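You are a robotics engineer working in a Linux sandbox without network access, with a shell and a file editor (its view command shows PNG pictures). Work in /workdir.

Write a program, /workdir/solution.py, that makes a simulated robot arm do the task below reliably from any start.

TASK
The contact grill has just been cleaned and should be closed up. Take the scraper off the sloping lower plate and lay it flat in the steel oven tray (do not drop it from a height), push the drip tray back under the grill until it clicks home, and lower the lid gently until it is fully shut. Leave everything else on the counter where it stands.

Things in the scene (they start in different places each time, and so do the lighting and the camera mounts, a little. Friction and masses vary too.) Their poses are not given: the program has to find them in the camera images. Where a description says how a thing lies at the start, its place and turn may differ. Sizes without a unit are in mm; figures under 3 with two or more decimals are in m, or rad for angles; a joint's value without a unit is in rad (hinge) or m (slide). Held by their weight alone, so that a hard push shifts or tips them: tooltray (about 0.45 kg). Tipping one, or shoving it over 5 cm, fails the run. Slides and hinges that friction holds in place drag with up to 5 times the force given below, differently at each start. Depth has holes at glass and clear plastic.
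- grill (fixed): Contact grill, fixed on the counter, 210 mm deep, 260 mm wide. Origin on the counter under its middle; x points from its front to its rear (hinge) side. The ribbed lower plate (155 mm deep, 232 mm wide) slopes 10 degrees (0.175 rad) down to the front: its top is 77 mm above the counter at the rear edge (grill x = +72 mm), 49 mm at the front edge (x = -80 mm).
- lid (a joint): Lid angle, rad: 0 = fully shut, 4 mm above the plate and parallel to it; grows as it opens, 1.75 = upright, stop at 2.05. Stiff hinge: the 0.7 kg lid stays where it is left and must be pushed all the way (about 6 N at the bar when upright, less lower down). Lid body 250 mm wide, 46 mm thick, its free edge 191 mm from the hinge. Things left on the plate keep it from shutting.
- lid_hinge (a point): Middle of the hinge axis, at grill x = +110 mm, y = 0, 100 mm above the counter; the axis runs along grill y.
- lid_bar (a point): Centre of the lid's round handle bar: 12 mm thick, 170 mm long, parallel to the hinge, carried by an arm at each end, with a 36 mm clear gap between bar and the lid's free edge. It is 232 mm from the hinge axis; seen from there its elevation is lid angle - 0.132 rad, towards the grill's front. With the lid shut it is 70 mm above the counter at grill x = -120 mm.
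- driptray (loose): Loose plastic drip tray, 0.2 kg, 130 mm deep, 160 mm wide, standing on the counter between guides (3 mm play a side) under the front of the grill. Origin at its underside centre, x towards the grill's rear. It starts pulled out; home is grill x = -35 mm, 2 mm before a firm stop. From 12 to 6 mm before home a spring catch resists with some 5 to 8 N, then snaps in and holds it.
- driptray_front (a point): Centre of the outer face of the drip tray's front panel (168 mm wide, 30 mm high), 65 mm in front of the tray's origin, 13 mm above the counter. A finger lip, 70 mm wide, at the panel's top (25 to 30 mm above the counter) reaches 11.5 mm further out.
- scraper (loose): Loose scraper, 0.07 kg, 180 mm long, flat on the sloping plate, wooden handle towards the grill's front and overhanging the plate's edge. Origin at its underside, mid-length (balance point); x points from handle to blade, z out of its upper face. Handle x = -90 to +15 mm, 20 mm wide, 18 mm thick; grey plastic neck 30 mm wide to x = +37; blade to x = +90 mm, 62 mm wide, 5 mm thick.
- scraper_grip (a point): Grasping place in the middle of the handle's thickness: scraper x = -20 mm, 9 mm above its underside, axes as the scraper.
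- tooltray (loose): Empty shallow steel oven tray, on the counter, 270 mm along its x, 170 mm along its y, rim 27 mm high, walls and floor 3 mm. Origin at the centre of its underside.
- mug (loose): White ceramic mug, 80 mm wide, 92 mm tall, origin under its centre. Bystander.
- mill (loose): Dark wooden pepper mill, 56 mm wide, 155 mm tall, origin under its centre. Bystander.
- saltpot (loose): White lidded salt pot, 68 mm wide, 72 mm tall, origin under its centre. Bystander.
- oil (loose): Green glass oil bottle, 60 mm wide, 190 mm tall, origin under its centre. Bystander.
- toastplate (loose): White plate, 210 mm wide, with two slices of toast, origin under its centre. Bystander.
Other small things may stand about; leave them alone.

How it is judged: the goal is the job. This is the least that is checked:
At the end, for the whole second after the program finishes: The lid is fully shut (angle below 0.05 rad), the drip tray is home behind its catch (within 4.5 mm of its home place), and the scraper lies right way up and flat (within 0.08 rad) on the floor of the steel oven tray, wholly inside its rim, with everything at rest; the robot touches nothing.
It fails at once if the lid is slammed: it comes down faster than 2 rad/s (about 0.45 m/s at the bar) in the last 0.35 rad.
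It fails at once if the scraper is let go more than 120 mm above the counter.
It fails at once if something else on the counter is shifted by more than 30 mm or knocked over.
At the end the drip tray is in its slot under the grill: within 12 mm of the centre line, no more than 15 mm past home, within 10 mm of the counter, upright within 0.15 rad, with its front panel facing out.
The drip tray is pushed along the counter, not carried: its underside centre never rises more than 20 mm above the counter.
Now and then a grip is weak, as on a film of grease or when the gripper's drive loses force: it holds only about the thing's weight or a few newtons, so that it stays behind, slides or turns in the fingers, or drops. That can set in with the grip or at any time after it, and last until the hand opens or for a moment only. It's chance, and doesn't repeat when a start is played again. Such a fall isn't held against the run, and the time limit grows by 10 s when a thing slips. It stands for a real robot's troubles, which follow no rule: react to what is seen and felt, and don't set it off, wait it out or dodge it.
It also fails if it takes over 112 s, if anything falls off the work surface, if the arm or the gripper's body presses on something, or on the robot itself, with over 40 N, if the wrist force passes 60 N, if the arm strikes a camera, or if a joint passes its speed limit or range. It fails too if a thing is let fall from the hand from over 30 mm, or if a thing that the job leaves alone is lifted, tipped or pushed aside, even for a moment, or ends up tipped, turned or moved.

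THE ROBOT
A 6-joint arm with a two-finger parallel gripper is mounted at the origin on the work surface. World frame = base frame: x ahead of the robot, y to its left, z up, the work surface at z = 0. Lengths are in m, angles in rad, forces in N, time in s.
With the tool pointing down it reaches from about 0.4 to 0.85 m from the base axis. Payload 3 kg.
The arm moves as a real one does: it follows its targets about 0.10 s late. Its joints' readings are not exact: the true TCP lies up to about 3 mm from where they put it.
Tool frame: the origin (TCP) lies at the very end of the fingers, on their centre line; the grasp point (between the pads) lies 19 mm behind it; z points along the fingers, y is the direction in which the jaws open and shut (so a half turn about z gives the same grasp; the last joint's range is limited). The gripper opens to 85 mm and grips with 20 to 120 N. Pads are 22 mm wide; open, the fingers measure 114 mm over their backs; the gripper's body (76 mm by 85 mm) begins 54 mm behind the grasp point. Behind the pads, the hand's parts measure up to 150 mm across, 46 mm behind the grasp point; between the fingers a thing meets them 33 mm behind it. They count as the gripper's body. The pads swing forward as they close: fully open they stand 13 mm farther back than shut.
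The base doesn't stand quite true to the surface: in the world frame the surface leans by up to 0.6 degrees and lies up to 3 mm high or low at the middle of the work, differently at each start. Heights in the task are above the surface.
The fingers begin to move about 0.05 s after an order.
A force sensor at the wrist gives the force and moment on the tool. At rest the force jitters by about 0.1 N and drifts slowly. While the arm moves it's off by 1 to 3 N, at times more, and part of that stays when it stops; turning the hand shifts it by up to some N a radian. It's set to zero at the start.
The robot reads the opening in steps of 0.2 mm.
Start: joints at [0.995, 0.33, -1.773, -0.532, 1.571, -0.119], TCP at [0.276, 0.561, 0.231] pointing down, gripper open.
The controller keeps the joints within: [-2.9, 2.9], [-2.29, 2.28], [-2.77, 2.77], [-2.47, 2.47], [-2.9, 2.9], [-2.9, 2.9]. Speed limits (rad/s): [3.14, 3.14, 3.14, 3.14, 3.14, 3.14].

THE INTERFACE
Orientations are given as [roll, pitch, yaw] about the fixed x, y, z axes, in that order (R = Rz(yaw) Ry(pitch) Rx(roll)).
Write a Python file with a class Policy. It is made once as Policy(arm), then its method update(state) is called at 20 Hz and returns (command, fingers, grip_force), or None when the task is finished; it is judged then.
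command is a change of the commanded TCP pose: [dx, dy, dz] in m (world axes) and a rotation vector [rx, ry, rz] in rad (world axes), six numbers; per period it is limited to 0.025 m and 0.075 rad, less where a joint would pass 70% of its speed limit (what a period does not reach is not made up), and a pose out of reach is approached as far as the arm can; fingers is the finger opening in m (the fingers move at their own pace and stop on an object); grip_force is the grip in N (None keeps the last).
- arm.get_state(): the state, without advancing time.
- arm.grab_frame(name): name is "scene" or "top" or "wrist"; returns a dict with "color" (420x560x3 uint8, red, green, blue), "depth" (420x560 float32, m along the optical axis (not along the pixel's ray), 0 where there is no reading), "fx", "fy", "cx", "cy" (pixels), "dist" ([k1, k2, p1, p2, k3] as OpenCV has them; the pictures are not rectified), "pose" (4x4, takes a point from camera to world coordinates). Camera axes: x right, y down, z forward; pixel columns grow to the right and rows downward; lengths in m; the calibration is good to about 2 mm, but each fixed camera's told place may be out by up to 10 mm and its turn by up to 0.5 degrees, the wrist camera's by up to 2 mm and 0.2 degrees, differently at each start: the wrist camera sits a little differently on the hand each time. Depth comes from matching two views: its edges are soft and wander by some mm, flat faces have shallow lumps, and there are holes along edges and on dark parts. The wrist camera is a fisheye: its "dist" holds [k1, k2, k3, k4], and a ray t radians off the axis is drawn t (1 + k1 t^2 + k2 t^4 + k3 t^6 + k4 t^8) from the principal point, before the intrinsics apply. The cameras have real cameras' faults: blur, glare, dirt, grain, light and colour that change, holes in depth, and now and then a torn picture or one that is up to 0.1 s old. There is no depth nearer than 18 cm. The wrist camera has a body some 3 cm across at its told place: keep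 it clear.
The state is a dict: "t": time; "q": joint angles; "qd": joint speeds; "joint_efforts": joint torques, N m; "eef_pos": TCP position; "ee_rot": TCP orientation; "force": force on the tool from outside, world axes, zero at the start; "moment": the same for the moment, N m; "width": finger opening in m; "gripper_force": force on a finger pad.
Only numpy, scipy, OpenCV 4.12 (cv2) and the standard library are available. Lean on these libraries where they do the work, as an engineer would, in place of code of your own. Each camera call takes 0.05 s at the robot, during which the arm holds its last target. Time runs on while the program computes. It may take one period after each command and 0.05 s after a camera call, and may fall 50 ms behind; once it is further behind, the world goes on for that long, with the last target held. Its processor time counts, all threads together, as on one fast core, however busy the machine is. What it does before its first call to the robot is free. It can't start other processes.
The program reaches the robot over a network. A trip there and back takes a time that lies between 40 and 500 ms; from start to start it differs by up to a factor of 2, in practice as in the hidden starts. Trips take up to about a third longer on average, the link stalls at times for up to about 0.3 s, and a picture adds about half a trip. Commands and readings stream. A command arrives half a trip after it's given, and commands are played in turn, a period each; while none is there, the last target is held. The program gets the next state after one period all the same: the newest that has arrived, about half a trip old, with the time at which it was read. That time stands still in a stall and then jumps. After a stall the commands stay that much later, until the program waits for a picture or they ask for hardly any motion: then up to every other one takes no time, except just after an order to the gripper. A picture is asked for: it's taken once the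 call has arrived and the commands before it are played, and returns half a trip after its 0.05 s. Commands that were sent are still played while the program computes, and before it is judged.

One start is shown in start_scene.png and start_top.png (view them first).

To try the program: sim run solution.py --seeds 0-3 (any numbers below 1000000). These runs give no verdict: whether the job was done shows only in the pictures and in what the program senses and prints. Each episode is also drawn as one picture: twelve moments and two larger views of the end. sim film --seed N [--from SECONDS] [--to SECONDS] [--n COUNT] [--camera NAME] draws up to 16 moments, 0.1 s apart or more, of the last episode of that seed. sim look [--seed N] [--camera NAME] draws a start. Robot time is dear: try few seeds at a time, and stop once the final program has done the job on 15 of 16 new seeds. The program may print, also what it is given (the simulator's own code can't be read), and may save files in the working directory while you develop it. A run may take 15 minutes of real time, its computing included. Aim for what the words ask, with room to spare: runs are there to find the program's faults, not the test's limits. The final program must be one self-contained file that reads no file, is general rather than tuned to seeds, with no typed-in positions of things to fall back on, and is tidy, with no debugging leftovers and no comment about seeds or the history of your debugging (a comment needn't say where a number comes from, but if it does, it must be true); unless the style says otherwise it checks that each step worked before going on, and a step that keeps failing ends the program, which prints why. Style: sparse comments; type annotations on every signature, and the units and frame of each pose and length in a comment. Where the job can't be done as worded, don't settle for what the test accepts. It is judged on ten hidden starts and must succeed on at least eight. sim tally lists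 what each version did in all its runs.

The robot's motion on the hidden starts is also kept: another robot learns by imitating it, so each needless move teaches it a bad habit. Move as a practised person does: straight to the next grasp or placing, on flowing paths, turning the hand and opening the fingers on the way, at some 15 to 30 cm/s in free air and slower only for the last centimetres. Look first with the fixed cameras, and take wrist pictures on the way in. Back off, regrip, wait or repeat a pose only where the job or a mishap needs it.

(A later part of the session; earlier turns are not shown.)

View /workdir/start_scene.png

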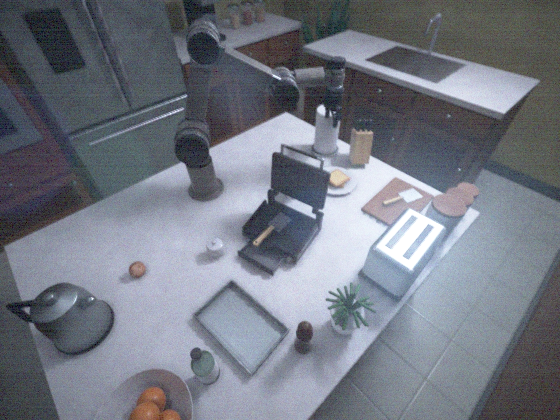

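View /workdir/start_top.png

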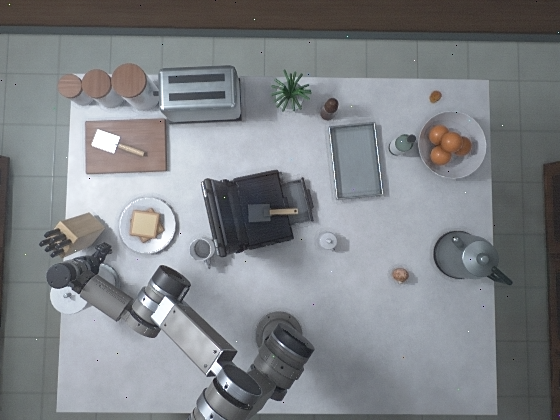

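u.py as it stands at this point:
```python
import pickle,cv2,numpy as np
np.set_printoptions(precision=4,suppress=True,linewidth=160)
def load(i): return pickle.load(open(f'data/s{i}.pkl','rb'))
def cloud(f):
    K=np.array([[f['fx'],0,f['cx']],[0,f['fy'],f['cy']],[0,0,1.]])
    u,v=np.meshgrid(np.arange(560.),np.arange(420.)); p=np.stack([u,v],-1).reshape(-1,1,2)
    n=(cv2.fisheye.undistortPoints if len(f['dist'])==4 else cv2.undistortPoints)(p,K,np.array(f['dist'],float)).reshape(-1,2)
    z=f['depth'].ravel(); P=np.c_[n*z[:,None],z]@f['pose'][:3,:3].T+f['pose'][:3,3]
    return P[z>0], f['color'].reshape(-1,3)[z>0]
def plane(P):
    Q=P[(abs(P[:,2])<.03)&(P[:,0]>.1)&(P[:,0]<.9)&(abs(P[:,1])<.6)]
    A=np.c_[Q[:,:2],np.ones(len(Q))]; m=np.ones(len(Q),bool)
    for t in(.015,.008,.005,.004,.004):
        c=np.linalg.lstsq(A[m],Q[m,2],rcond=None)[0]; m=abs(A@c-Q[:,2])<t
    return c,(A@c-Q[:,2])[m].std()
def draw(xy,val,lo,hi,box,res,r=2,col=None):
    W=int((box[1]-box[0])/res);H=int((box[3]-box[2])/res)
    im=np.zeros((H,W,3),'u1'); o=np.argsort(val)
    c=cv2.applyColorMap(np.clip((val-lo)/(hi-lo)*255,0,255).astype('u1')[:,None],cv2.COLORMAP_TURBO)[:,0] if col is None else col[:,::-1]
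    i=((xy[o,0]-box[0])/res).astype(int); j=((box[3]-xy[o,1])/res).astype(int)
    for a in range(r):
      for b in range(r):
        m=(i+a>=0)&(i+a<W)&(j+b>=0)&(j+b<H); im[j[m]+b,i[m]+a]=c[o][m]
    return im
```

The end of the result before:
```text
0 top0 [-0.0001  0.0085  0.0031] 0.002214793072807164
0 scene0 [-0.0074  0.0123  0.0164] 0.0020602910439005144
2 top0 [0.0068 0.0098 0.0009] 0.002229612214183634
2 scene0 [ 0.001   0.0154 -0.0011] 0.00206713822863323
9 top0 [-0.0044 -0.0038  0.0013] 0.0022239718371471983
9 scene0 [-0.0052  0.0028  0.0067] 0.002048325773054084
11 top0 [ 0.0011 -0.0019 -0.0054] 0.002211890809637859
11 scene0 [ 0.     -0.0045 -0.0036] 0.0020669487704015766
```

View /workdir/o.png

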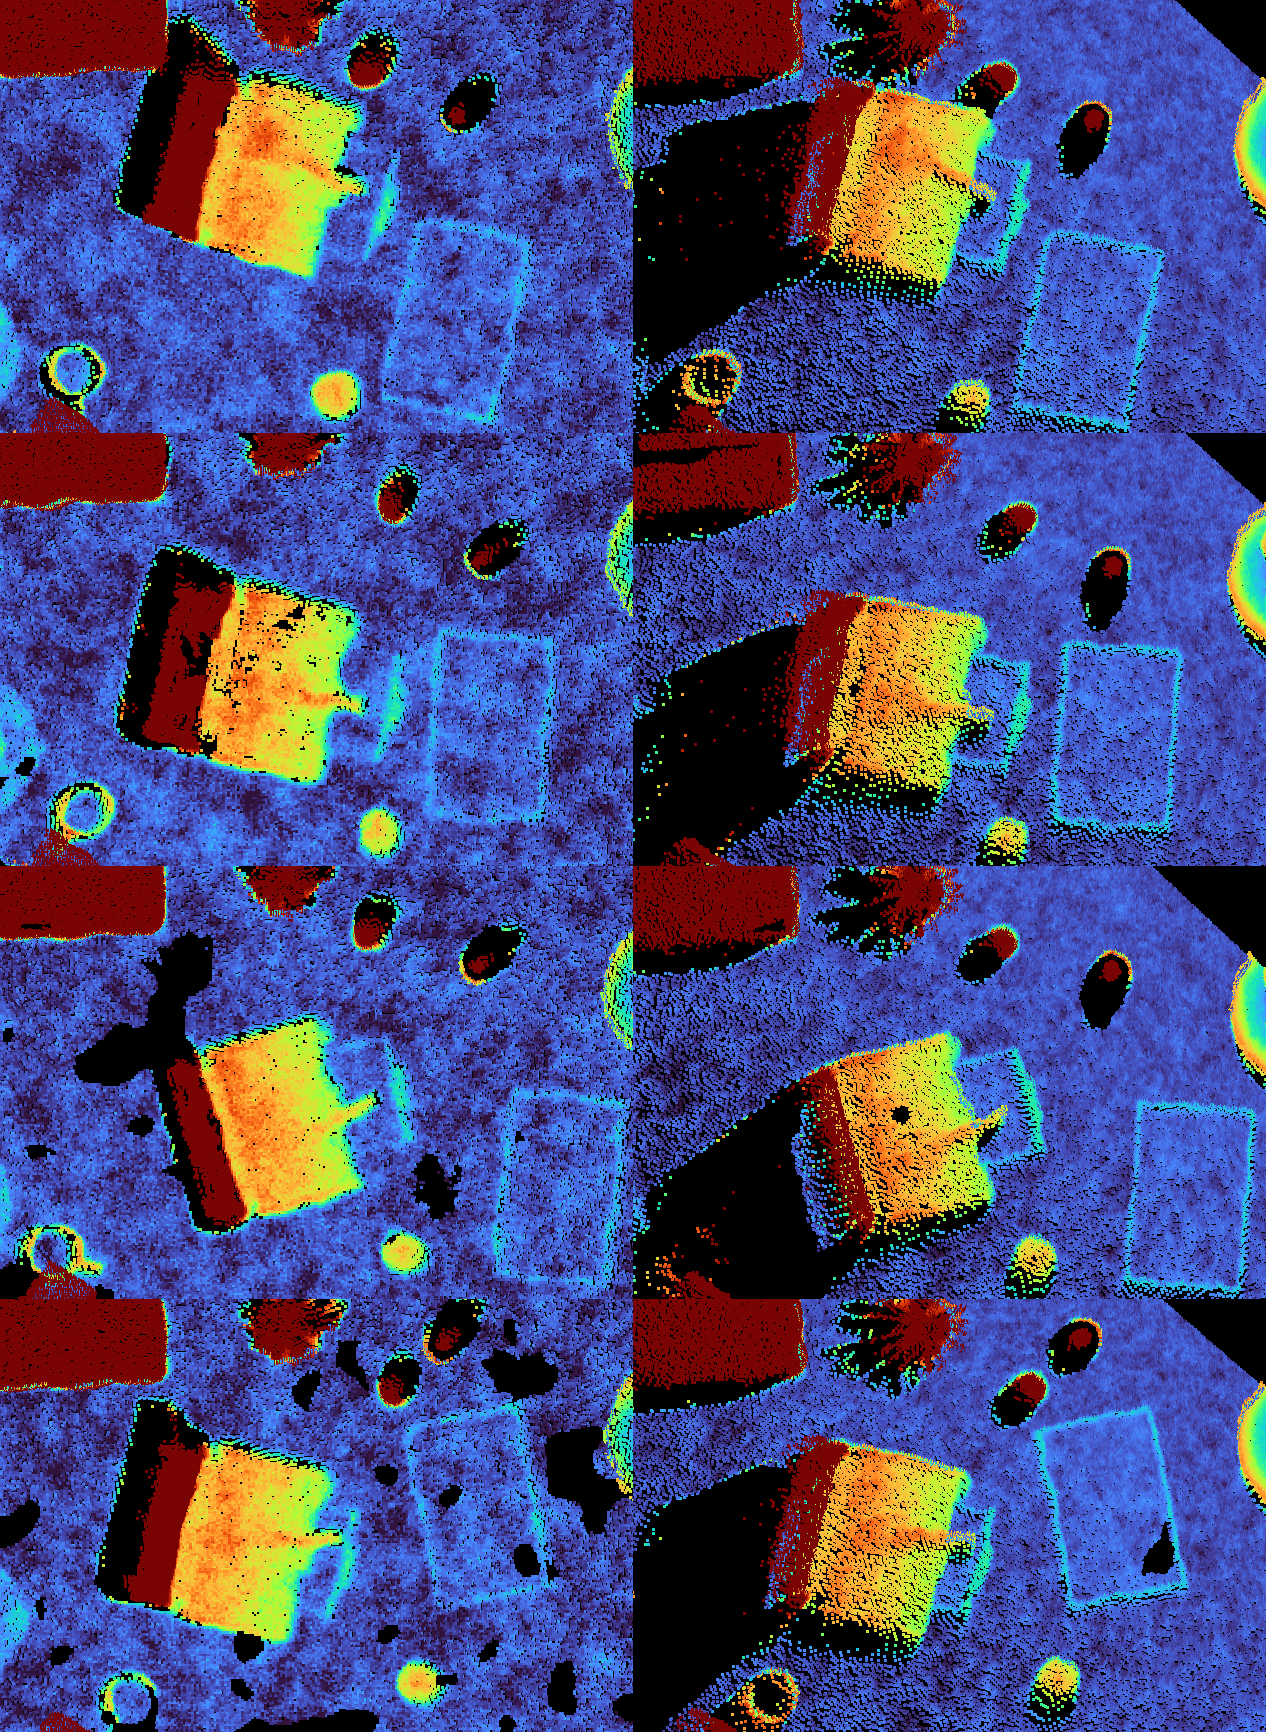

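```bash
cd /workdir; cat > c.py <<'E'
from u import *
import time
from scipy import ndimage
CELL=.004; BOX=(.15,-.7,1.0,.5)
def hmap(P,h):
    n=np.ceil((np.array(BOX[2:])-BOX[:2])/CELL).astype(int)
    ij=np.floor((P[:,:2]-BOX[:2])/CELL).astype(int); ok=((ij>=0)&(ij<n)).all(1)&(h>-.02)
    H=np.full(n,-1,'f4'); np.maximum.at(H,tuple(ij[ok].T),h[ok].astype('f4'))
    return np.where(H>-1,H,cv2.dilate(H,np.ones((3,3))))
def search(layers,fn,yaws,rad=.18):
    g=np.arange(-rad,rad+1e-6,CELL); X,Y=np.meshgrid(g,g,indexing='ij'); best=(-9,)
    for a in yaws:
        x=np.cos(a)*X+np.sin(a)*Y; y=-np.sin(a)*X+np.cos(a)*Y
        s=sum(cv2.filter2D(L,-1,T.astype('f4'),borderType=cv2.BORDER_CONSTANT) for L,T in zip(layers,fn(x,y)))
        i=np.unravel_index(s.argmax(),s.shape)
        if s[i]>best[0]: best=(s[i],BOX[0]+(i[0]+.5)*CELL,BOX[1]+(i[1]+.5)*CELL,a)
    return np.array(best)
def gt(x,y):
    y=abs(y)
    plate=((x>-.08)&(x<.06)&(y<.125))|((x>-.1)&(x<0)&(y>.09)&(y<.125))
    out=((abs(x)<.1)&(y>.135)&(y<.16))|((x>-.135)&(x<-.11)&(y>.03)&(y<.16))
    lid=(x>.085)&(x<.125)&(y<.125)
    return [plate/plate.sum()-out/out.sum()-.5*lid/lid.sum(), .5*lid/lid.sum()-plate/plate.sum()-out/out.sum()]
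def tt(x,y):
    d=np.maximum(abs(x)-.1335,abs(y)-.0835)
    rim=abs(d)<.005; side=(abs(d)>.01)&(abs(d)<.022)
    return [rim/rim.sum()-side/side.sum(), -1.*(d<-.015)/(d<-.015).sum()]
if __name__=='__main__':
  ims=[]
  for s in range(16):
    d=load(s)
    for n in('top0','scene0'):
        P,C=cloud(d[n]); c,sd=plane(P); h=P[:,2]-P[:,:2]@c[:2]-c[2]
        t=time.time();H=hmap(P,h)
        g=search([((H>.035)&(H<.1)).astype('f4'),(H>.12).astype('f4')],gt,np.arange(-np.pi,np.pi,.07))
        r=search([np.where(H>-1,np.clip(H,0,.012)/.012,.2).astype('f4'),(H>.03).astype('f4')],tt,np.arange(-np.pi/2,np.pi/2,.04))
        print(s,n[:3],g,r,round(time.time()-t,2))
E
python c.py
```

```text
0 top [1.4177 0.644  0.006  1.2684] [ 0.4842  0.42   -0.282  -0.2108] 1.63
0 sce [1.2381 0.624  0.006  1.3384] [ 0.5978  0.404  -0.278  -0.2108] 1.7
1 top [1.4494 0.44   0.13   1.8984] [ 0.5546  0.404  -0.326   0.0692] 1.96
1 sce [1.3294 0.452  0.106  1.9684] [ 0.6022  0.408  -0.342   0.1092] 1.54
2 top [1.3406 0.532  0.006  1.3384] [ 0.5454  0.464  -0.334  -0.0508] 1.64
2 sce [1.2823 0.512  0.01   1.3384] [ 0.6461  0.444  -0.322  -0.0908] 1.64
3 top [ 1.4437  0.492  -0.03    1.6884] [ 0.403   0.54   -0.374  -0.2108] 1.71
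3 sce [ 1.3119  0.488  -0.03    1.6884] [ 0.6566  0.536  -0.362  -0.2108] 1.64
4 top [ 1.4089  0.612  -0.022   1.3384] [ 0.5079  0.508  -0.406   0.0692] 2.09
4 sce [ 1.3352  0.608  -0.022   1.3384] [ 0.6402  0.504  -0.406   0.0692] 1.73
5 top [1.4426 0.548  0.106  1.4784] [ 0.5099  0.396  -0.238  -0.0108] 1.71
5 sce [1.3104 0.544  0.098  1.4784] [ 0.6309  0.392  -0.238   0.0292] 1.64
6 top [1.4442 0.464  0.126  1.5484] [ 0.4846  0.376  -0.29    0.0692] 1.64
6 sce [1.2587 0.464  0.114  1.5484] [ 0.6576  0.376  -0.282   0.0692] 1.8
7 top [1.4395 0.44   0.126  1.4784] [ 0.5053  0.432  -0.378  -0.0908] 1.59
7 sce [1.2963 0.432  0.126  1.4784] [ 0.6323  0.42   -0.362  -0.1308] 1.6
8 top [1.4421 0.5    0.054  1.8284] [ 0.4868  0.524  -0.334   0.1892] 1.51
8 sce [1.3272 0.504  0.054  1.8984] [ 0.6224  0.528  -0.33    0.1492] 1.47
9 top [ 1.4562  0.516  -0.002   1.8284] [ 0.5086  0.42   -0.438  -0.0908] 1.59
9 sce [ 1.3459  0.496  -0.01    1.8284] [ 0.6643  0.404  -0.434  -0.0908] 1.68
10 top [1.4478 0.544  0.074  1.4084] [ 0.5391  0.592  -0.254  -0.0908] 1.52
10 sce [1.3307 0.544  0.074  1.4084] [ 0.6094  0.596  -0.246  -0.1308] 1.52
11 top [1.3983 0.54   0.046  1.3384] [ 0.5168  0.592  -0.314   0.1892] 1.54
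11 sce [1.3503 0.54   0.038  1.3384] [ 0.6667  0.588  -0.314   0.1892] 1.56
12 top [1.4613 0.54   0.174  1.4084] [ 0.512   0.564  -0.258   0.0692] 1.68
12 sce [1.2537 0.536  0.162  1.4084] [ 0.6541  0.56   -0.266   0.0692] 2.03
13 top [1.458  0.592  0.174  1.4784] [ 0.5023  0.512  -0.222  -0.0908] 2.31
13 sce [1.3182 0.572  0.166  1.4784] [ 0.5985  0.492  -0.226  -0.0908] 1.89
14 top [1.4506 0.588  0.126  1.8984] [ 0.4576  0.46   -0.422  -0.0108] 2.31
14 sce [1.3848 0.584  0.114  1.8984] [ 0.6204  0.456  -0.418  -0.0108] 2.2
15 top [1.4399 0.56   0.07   1.3384] [ 0.4697  0.476  -0.254  -0.0908] 1.89
15 sce [1.2633 0.552  0.066  1.3384] [ 0.5864  0.468  -0.254  -0.0908] 1.76
```

```bash
cd /workdir; { sed '/^def load/d' u.py; sed -n '2,/^if __name__/p' c.py | head -n -1; cat <<'E'
from scipy.spatial.transform import Rotation as Rot
import zlib
def rot(p): return Rot.from_euler('xyz',[np.pi+p[3],p[4],p[5]])
class Policy:
    def __init__(s,arm): s.arm=arm; s.g=s.run(); s.log=[]; s.fr=[]; s.w=.085
    def update(s,st):
        s.st=st; s.log.append((st,getattr(s,'c',None)))
        p=next(s.g,None)
        if p is None:
            i=zlib.crc32(s.fr[0]['color'].tobytes()); pickle.dump((s.fr,s.log,s.G),open(f'data/e{i}.pkl','wb')); print('saved',i); return None
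        d=np.r_[p[:3]-s.c[:3],(rot(p)*rot(s.c).inv()).as_rotvec()]; s.c=p
        return d,s.w,40
    def move(s,*w):
        pts=[s.c]+[np.array(p,float) for p,v in w]; T=[0]
        for a,b,(p,v) in zip(pts,pts[1:],w): T.append(T[-1]+max(np.linalg.norm((b-a)[:3])/v,np.linalg.norm((b-a)[3:])/1.,1e-3))
        t=np.arange(-8,T[-1]/.05+9)*.05; k=np.hanning(11)[1:-1]; k/=k.sum()
        pts=np.array(pts)
        yield from np.array([np.convolve(np.interp(t,T,c),k,'valid') for c in pts.T]).T
    def snap(s):
        for _ in range(3): yield s.c
        s.fr.append(s.arm.grab_frame('wrist'))
    def run(s):
        e=s.st['ee_rot']; s.c=np.r_[s.st['eef_pos'],(e[0])%(2*np.pi)-np.pi,e[1],e[2]]
        s.fr=[s.arm.grab_frame('top'),s.arm.grab_frame('scene')]
        P,C=cloud(s.fr[0]); c,sd=plane(P); H=hmap(P,P[:,2]-P[:,:2]@c[:2]-c[2])
        _,x,y,a=s.G=search([((H>.035)&(H<.1)).astype('f4'),(H>.12).astype('f4')],gt,np.arange(1,2.2,.035))
        def G(gx,gy,z,pitch=0,dy=0): return np.array([x+gx*np.cos(a)-gy*np.sin(a),y+gx*np.sin(a)+gy*np.cos(a),z,0,pitch,a+dy])
        up=s.c.copy(); up[2]=.41
        yield from s.move((up,.25),(G(-.05,0,.41),.3))
        yield from s.snap()
        yield from s.move((G(-.11,0,.27),.25))
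        yield from s.snap()
        yield from s.move((G(-.13,0,.2,-.175),.25))
        yield from s.snap()
        yield from s.move((G(-.2,0,.25,-.0,-1.57),.25),(G(-.2,0,.25,-.5,-1.57),.25),(G(-.22,0,.25,-.0,-3.14),.25),(G(-.22,0,.18,.6,-3.14),.25))
        yield from s.snap()
        yield from s.move((G(-.2,0,.33,.7,-3.14),.25))
        yield from s.snap()
E
} > ex.py; sim run ex.py --seeds 2,9; ls data pics
```

```text
seed 2: ran (15.68 s, 0.07 s of it while the program computed)
  peaks (forces smoothed over 0.04 s; joint_speed as a share of its limit): {'wrist_N': 1.96, 'joint_speed': 0.69}
  printed:
    saved 2140088716
seed 9: ran (15.48 s, 0.09 s of it while the program computed)
  peaks (forces smoothed over 0.04 s; joint_speed as a share of its limit): {'wrist_N': 1.98, 'joint_speed': 0.48}
  printed:
    saved 1360759093
seed 2 drawn, picture: /workdir/pics/film_18_2.png
seed 9 drawn, picture: /workdir/pics/film_18_9.png
2 run
data:
e1360759093.pkl
e2140088716.pkl
s0.pkl
s1.pkl
s10.pkl
s11.pkl
s12.pkl
s13.pkl
s14.pkl
s15.pkl
s2.pkl
s3.pkl
s4.pkl
s5.pkl
s6.pkl
s7.pkl
s8.pkl
s9.pkl

pics:
film_18_2.png
film_18_9.png
```

```bash
cd /workdir; python - <<'E'
from u import *
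rows=[]
for n in('2140088716','1360759093'):
    fr,log,G=pickle.load(open(f'data/e{n}.pkl','rb')); print(G)
    rows.append(np.hstack([f['color'][...,::-1] for f in fr[2:5]]))
    rows.append(np.hstack([f['color'][...,::-1] for f in fr[5:7]]+[fr[1]['color'][...,::-1]]))
cv2.imwrite('o.png',np.vstack(rows))
E
```

View /workdir/o.png

View /workdir/pics/film_18_2.png

```text
[1.3476 0.532  0.006  1.35  ]
[ 1.4596  0.516  -0.006   1.84  ]
```

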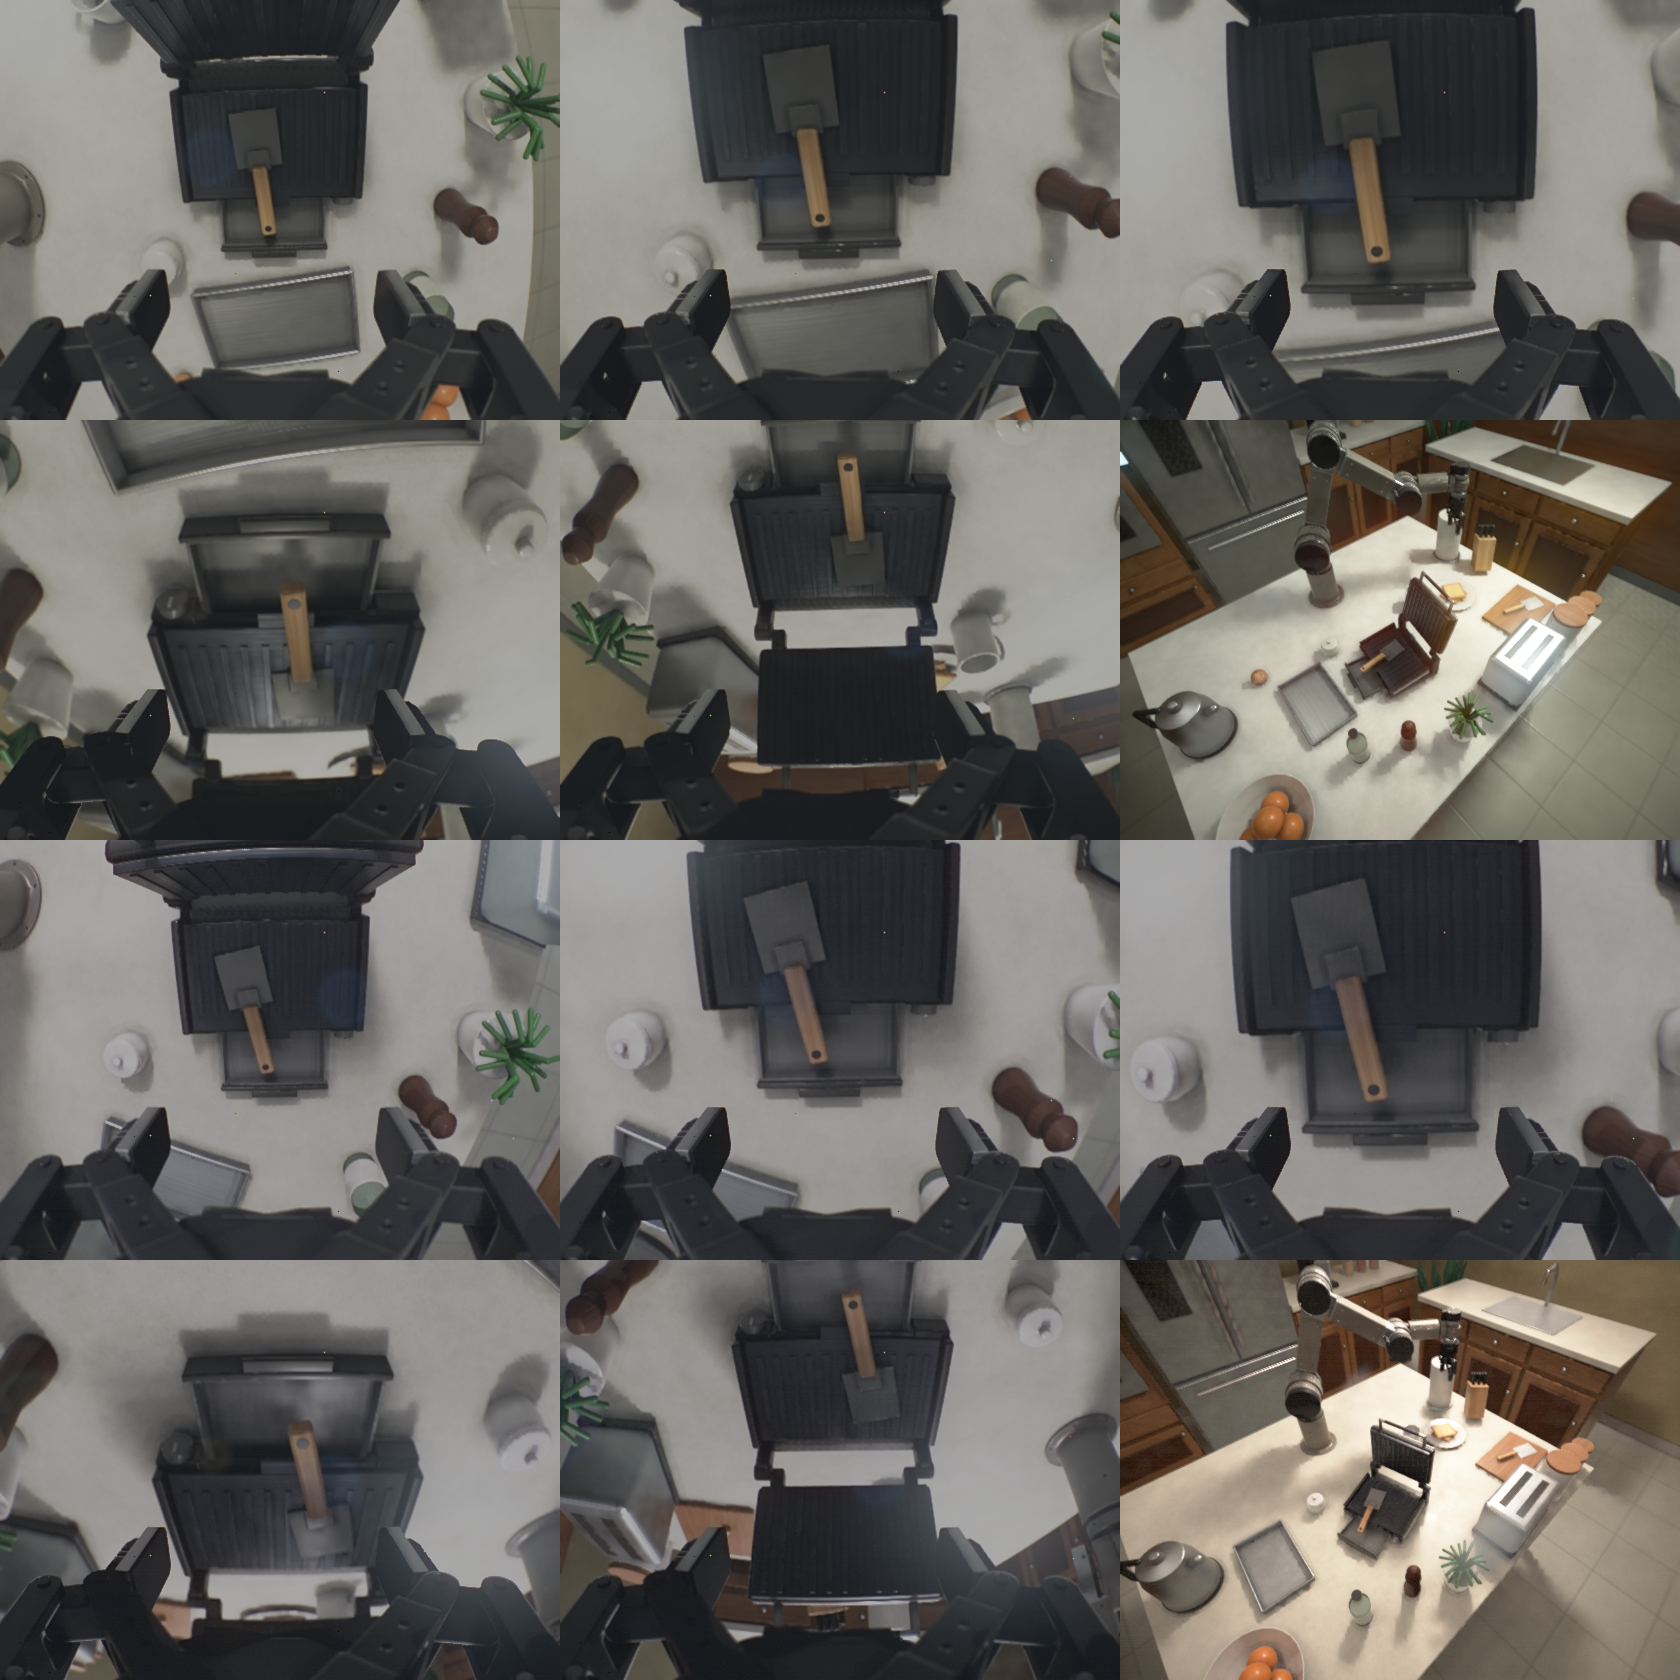

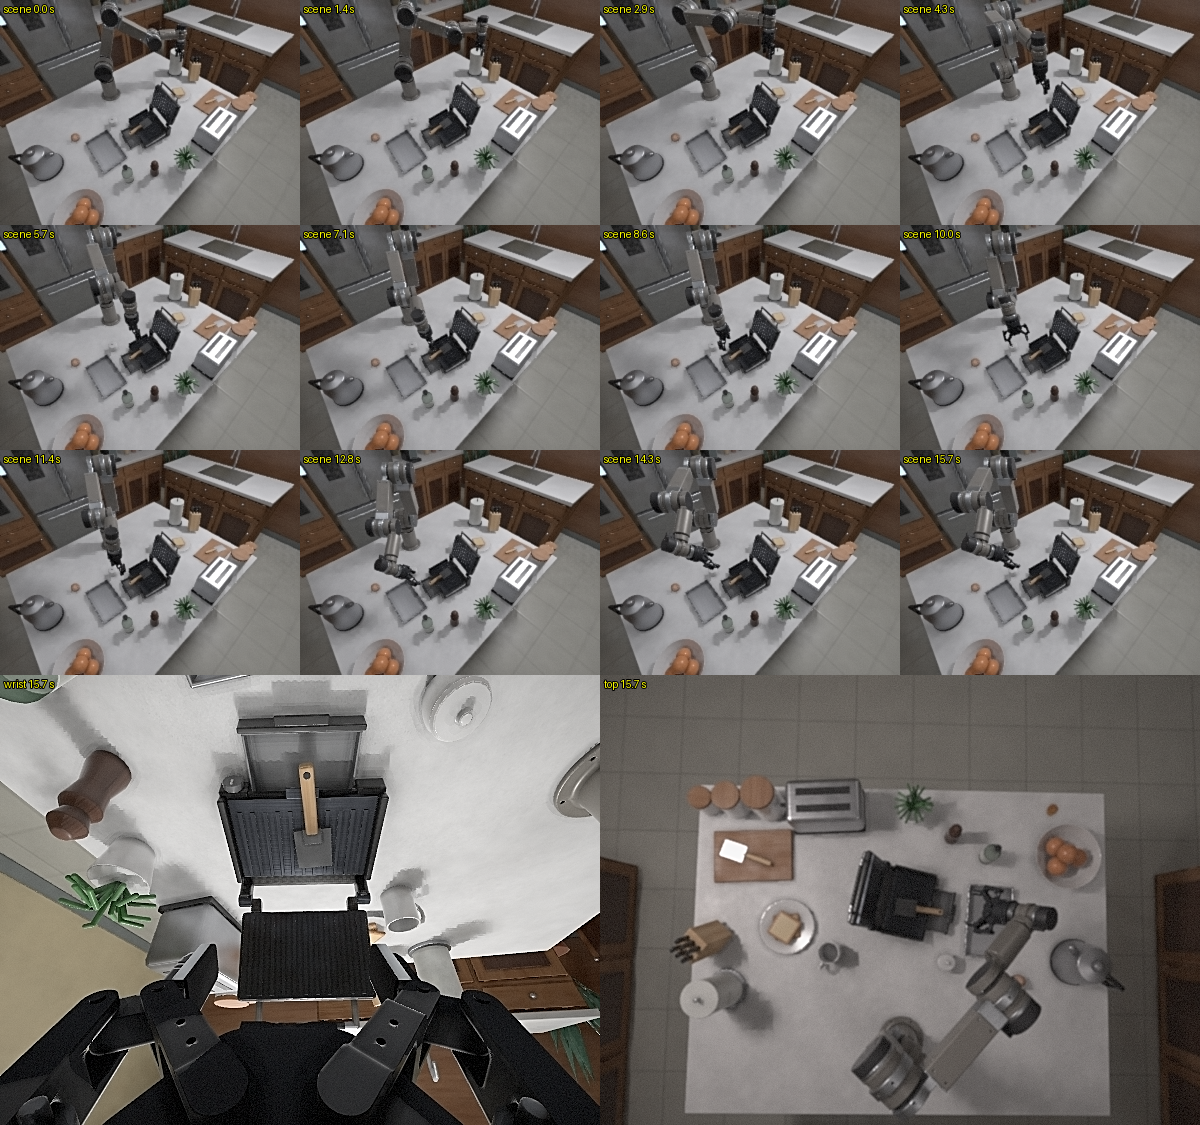

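```bash
cd /workdir; python - <<'E'
from u import *
from scipy.spatial.transform import Rotation as Rot
rows=[]
for n in('2140088716','1360759093'):
    fr,log,G=pickle.load(open(f'data/e{n}.pkl','rb')); _,x,y,a=G
    r=[];r2=[]
    for f in (fr[2],fr[3],fr[6]):
        P,C=cloud(f); c,sd=plane(P); print(c,sd)
        h=P[:,2]-P[:,:2]@c[:2]-c[2]; L=(P[:,:2]-[x,y])@np.array([[np.cos(a),-np.sin(a)],[np.sin(a),np.cos(a)]])
        r.append(draw(L,h,-.005,.1,(-.27,.18,-.17,.17),.00075,2))
        m=abs(L[:,1])<.135
        r2.append(draw(np.c_[L[m,0],h[m]],-abs(L[m,1]),-.135,0,(-.27,.18,-.01,.36 if 1 else .12),.00075,1))
    rows+= [np.hstack(r),np.hstack(r2)]
    for st,c in log[::12]:
        if c is not None: print(round(st['t'],2),st['q'],(st['eef_pos']-c[:3])*1000,st['force'])
cv2.imwrite('o.png',np.vstack(rows))
E
```

View /workdir/o.png

```text
[ 0.0051  0.0103 -0.0045] 0.0013944696367233721
[ 0.0054  0.0084 -0.0041] 0.0013044809236046773
[ 0.0134  0.009  -0.0052] 0.0013739596123670443
1.24 [ 0.995   0.3095 -1.7484 -0.4836  1.5708 -0.119 ] [ -0.343   -0.5771 -73.0757] [ 0.0678  0.2164 -0.7234]
1.86 [ 0.9916  0.1965 -1.4174 -0.0417  1.5708 -0.1252] [-26.2807  60.8981 -20.32  ] [-0.3955  0.8227  0.423 ]
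2.46 [ 0.7478 -0.0573 -1.6202  0.003   1.5708 -0.427 ] [-33.5797  83.6535   3.5616] [-0.6839 -0.5118 -0.5698]
3.06 [ 0.3889 -0.2226 -1.7589  0.0256  1.5708 -0.8512] [-31.8874  83.8641   4.5102] [-0.568  -0.4315  0.2644]
3.66 [ 0.0107 -0.2133 -1.7549  0.0298  1.5708 -1.2946] [-35.9867  82.8861   1.3099] [-0.4104 -0.5641 -0.3445]
4.59 [-0.2239 -0.0818 -1.6483  0.0046  1.5708 -1.574 ] [-0.2536  0.3555  0.8149] [0.3256 0.2099 0.3242]
5.19 [-0.2551 -0.0803 -1.7589 -0.1149  1.5721 -1.6054] [ 8.2743 27.4031 70.3596] [ 0.3989 -0.0016 -0.1896]
6.16 [-0.3407 -0.004  -2.0344 -0.4607  1.5721 -1.6908] [0.456  0.1    1.0601] [0.0293 0.1546 0.1996]
6.75 [-0.3809  0.0305 -2.0826 -0.5329  1.6329 -1.7321] [ 3.188  12.6836 44.9884] [1.2631 0.7143 0.6372]
7.71 [-0.4549  0.1135 -2.1521 -0.6539  1.7422 -1.8084] [ 1.1949  4.6768 -2.6819] [-0.3097  0.0156  0.0587]
8.32 [-0.4702  0.0934 -2.1847 -0.7181  1.7082 -1.4248] [  3.3573  15.0371 -13.1647] [ 0.0767 -0.0076 -0.1604]
8.91 [-0.4843  0.063  -2.1688 -0.6961  1.6277 -0.8511] [  1.9963  16.1869 -15.9888] [-0.4374 -0.3124  0.0557]
9.52 [-0.5163  0.0394 -2.1267 -0.6413  1.5885 -0.3326] [ 0.1384  1.8487 -5.3707] [-0.0263 -1.4716  0.2411]
10.12 [-0.5624  0.1693 -2.4872 -1.5322  1.671  -0.1956] [-0.1128  1.7124  0.3102] [ 0.112  -1.3104  0.4482]
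10.71 [-0.4866  0.0743 -2.326  -1.0824  1.4636  0.4028] [-2.0204  1.9625 -6.1844] [ 0.1992  0.74   -0.0169]
11.3 [-0.5025  0.0522 -2.125  -0.6606  1.4847  0.9532] [-0.5903  4.7654 -2.6905] [-0.738   0.1688  0.3016]
11.92 [-0.6538  0.1151 -2.0375 -0.4644  1.8158  1.1223] [-0.9876  1.5409 30.0624] [-0.3121  0.1809  0.5794]
12.87 [-0.7624  0.2356 -1.9528 -0.2785  2.0741  0.9395] [ 0.0413 -0.1707 -3.5583] [-0.6658 -0.0231  0.2407]
13.46 [-0.7624  0.1619 -1.8329 -0.0497  2.1068  0.9266] [ -2.1324  -9.5156 -75.7925] [-0.3115 -0.3767  0.3982]
[-0.0035  0.0037  0.0043] 0.0012730146534491104
[-0.0029  0.0035  0.0039] 0.0011602069808576716
[ 0.0066  0.0002 -0.0004] 0.0013803276990158192
1.21 [ 0.9951  0.3076 -1.744  -0.4794  1.5708 -0.119 ] [  0.0427   0.0396 -70.6962] [-0.3176  0.2721 -0.9237]
1.81 [ 0.9924  0.198  -1.4184 -0.0461  1.5708 -0.1277] [-26.503   61.7686 -20.7826] [-0.7456 -0.1174  1.1193]
2.42 [ 0.7471 -0.0553 -1.6165  0.003   1.5708 -0.5462] [-33.6432  83.7003   4.4952] [0.5804 0.76   0.0541]
3.0 [ 0.3994 -0.2155 -1.7517  0.0239  1.5708 -1.0849] [-33.7931  88.4189   5.5154] [ 0.0066  0.079  -0.6437]
3.62 [ 0.0126 -0.2056 -1.7471  0.0285  1.5708 -1.6735] [-36.0945  83.0931   2.3385] [-0.2605  0.2524  0.091 ]
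4.54 [-0.2412 -0.0559 -1.6235  0.0039  1.5708 -2.0813] [-0.3343  0.4978  0.8107] [-0.3174  0.4102 -0.0833]
5.15 [-0.2643 -0.0357 -1.7001 -0.1001  1.5721 -2.1043] [-4.8462 24.5891 64.2667] [-0.3505  0.1843  0.6507]
5.75 [-0.3357  0.1001 -1.9155 -0.4484  1.5721 -2.1753] [1.5965 0.107  4.0763] [ 0.2063 -0.2599 -0.5911]
6.65 [-0.3666  0.1515 -1.9242 -0.4677  1.6215 -2.2084] [-2.7873 11.9089 42.4348] [-0.3259  1.6078  0.4989]
7.58 [-0.4203  0.2515 -1.9129 -0.4808  1.7066 -2.2677] [-0.6765  2.9505 -1.6517] [-0.1903  0.1837 -0.338 ]
8.18 [-0.4394  0.2451 -1.9331 -0.5658  1.7043 -1.8962] [ 0.9565 11.5909 -7.9996] [-0.0579 -0.3291 -0.6064]
8.78 [-0.45    0.24   -1.9234 -0.6057  1.6433 -1.3155] [ -1.6964  13.1104 -11.6136] [-0.0115  0.1019 -0.2664]
9.38 [-0.4693  0.2413 -1.8576 -0.5677  1.6053 -0.7831] [2.336  0.9102 0.8529] [ 0.2779 -0.2385  0.3979]
9.98 [-0.578   0.2842 -2.1873 -1.2612  1.8763 -0.6781] [ 1.9804 -0.1485  5.4933] [-0.9384 -0.5724 -0.4134]
10.57 [-0.487   0.2702 -2.095  -1.0813  1.6009 -0.0772] [-0.6836 -0.875  -2.1821] [-1.0359 -0.0351 -0.6058]
11.18 [-0.4648  0.2611 -1.8883 -0.6799  1.5236  0.4997] [0.1809 0.0245 2.1716] [-1.0219 -0.3278  0.1765]
11.78 [-0.5448  0.3667 -1.6286 -0.2526  1.7384  0.7403] [ 2.6657 -0.664  33.3393] [-1.3613 -0.1534 -0.3005]
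12.7 [-0.6169  0.5602 -1.3522  0.144   1.9343  0.592 ] [ 0.5773 -0.0735 -0.5658] [-0.914  -0.5791 -0.1112]
13.3 [-0.6169  0.5365 -1.2083  0.3563  1.9561  0.5795] [  2.4121  -8.2992 -69.3615] [-1.0954 -0.8718  0.2621]
```

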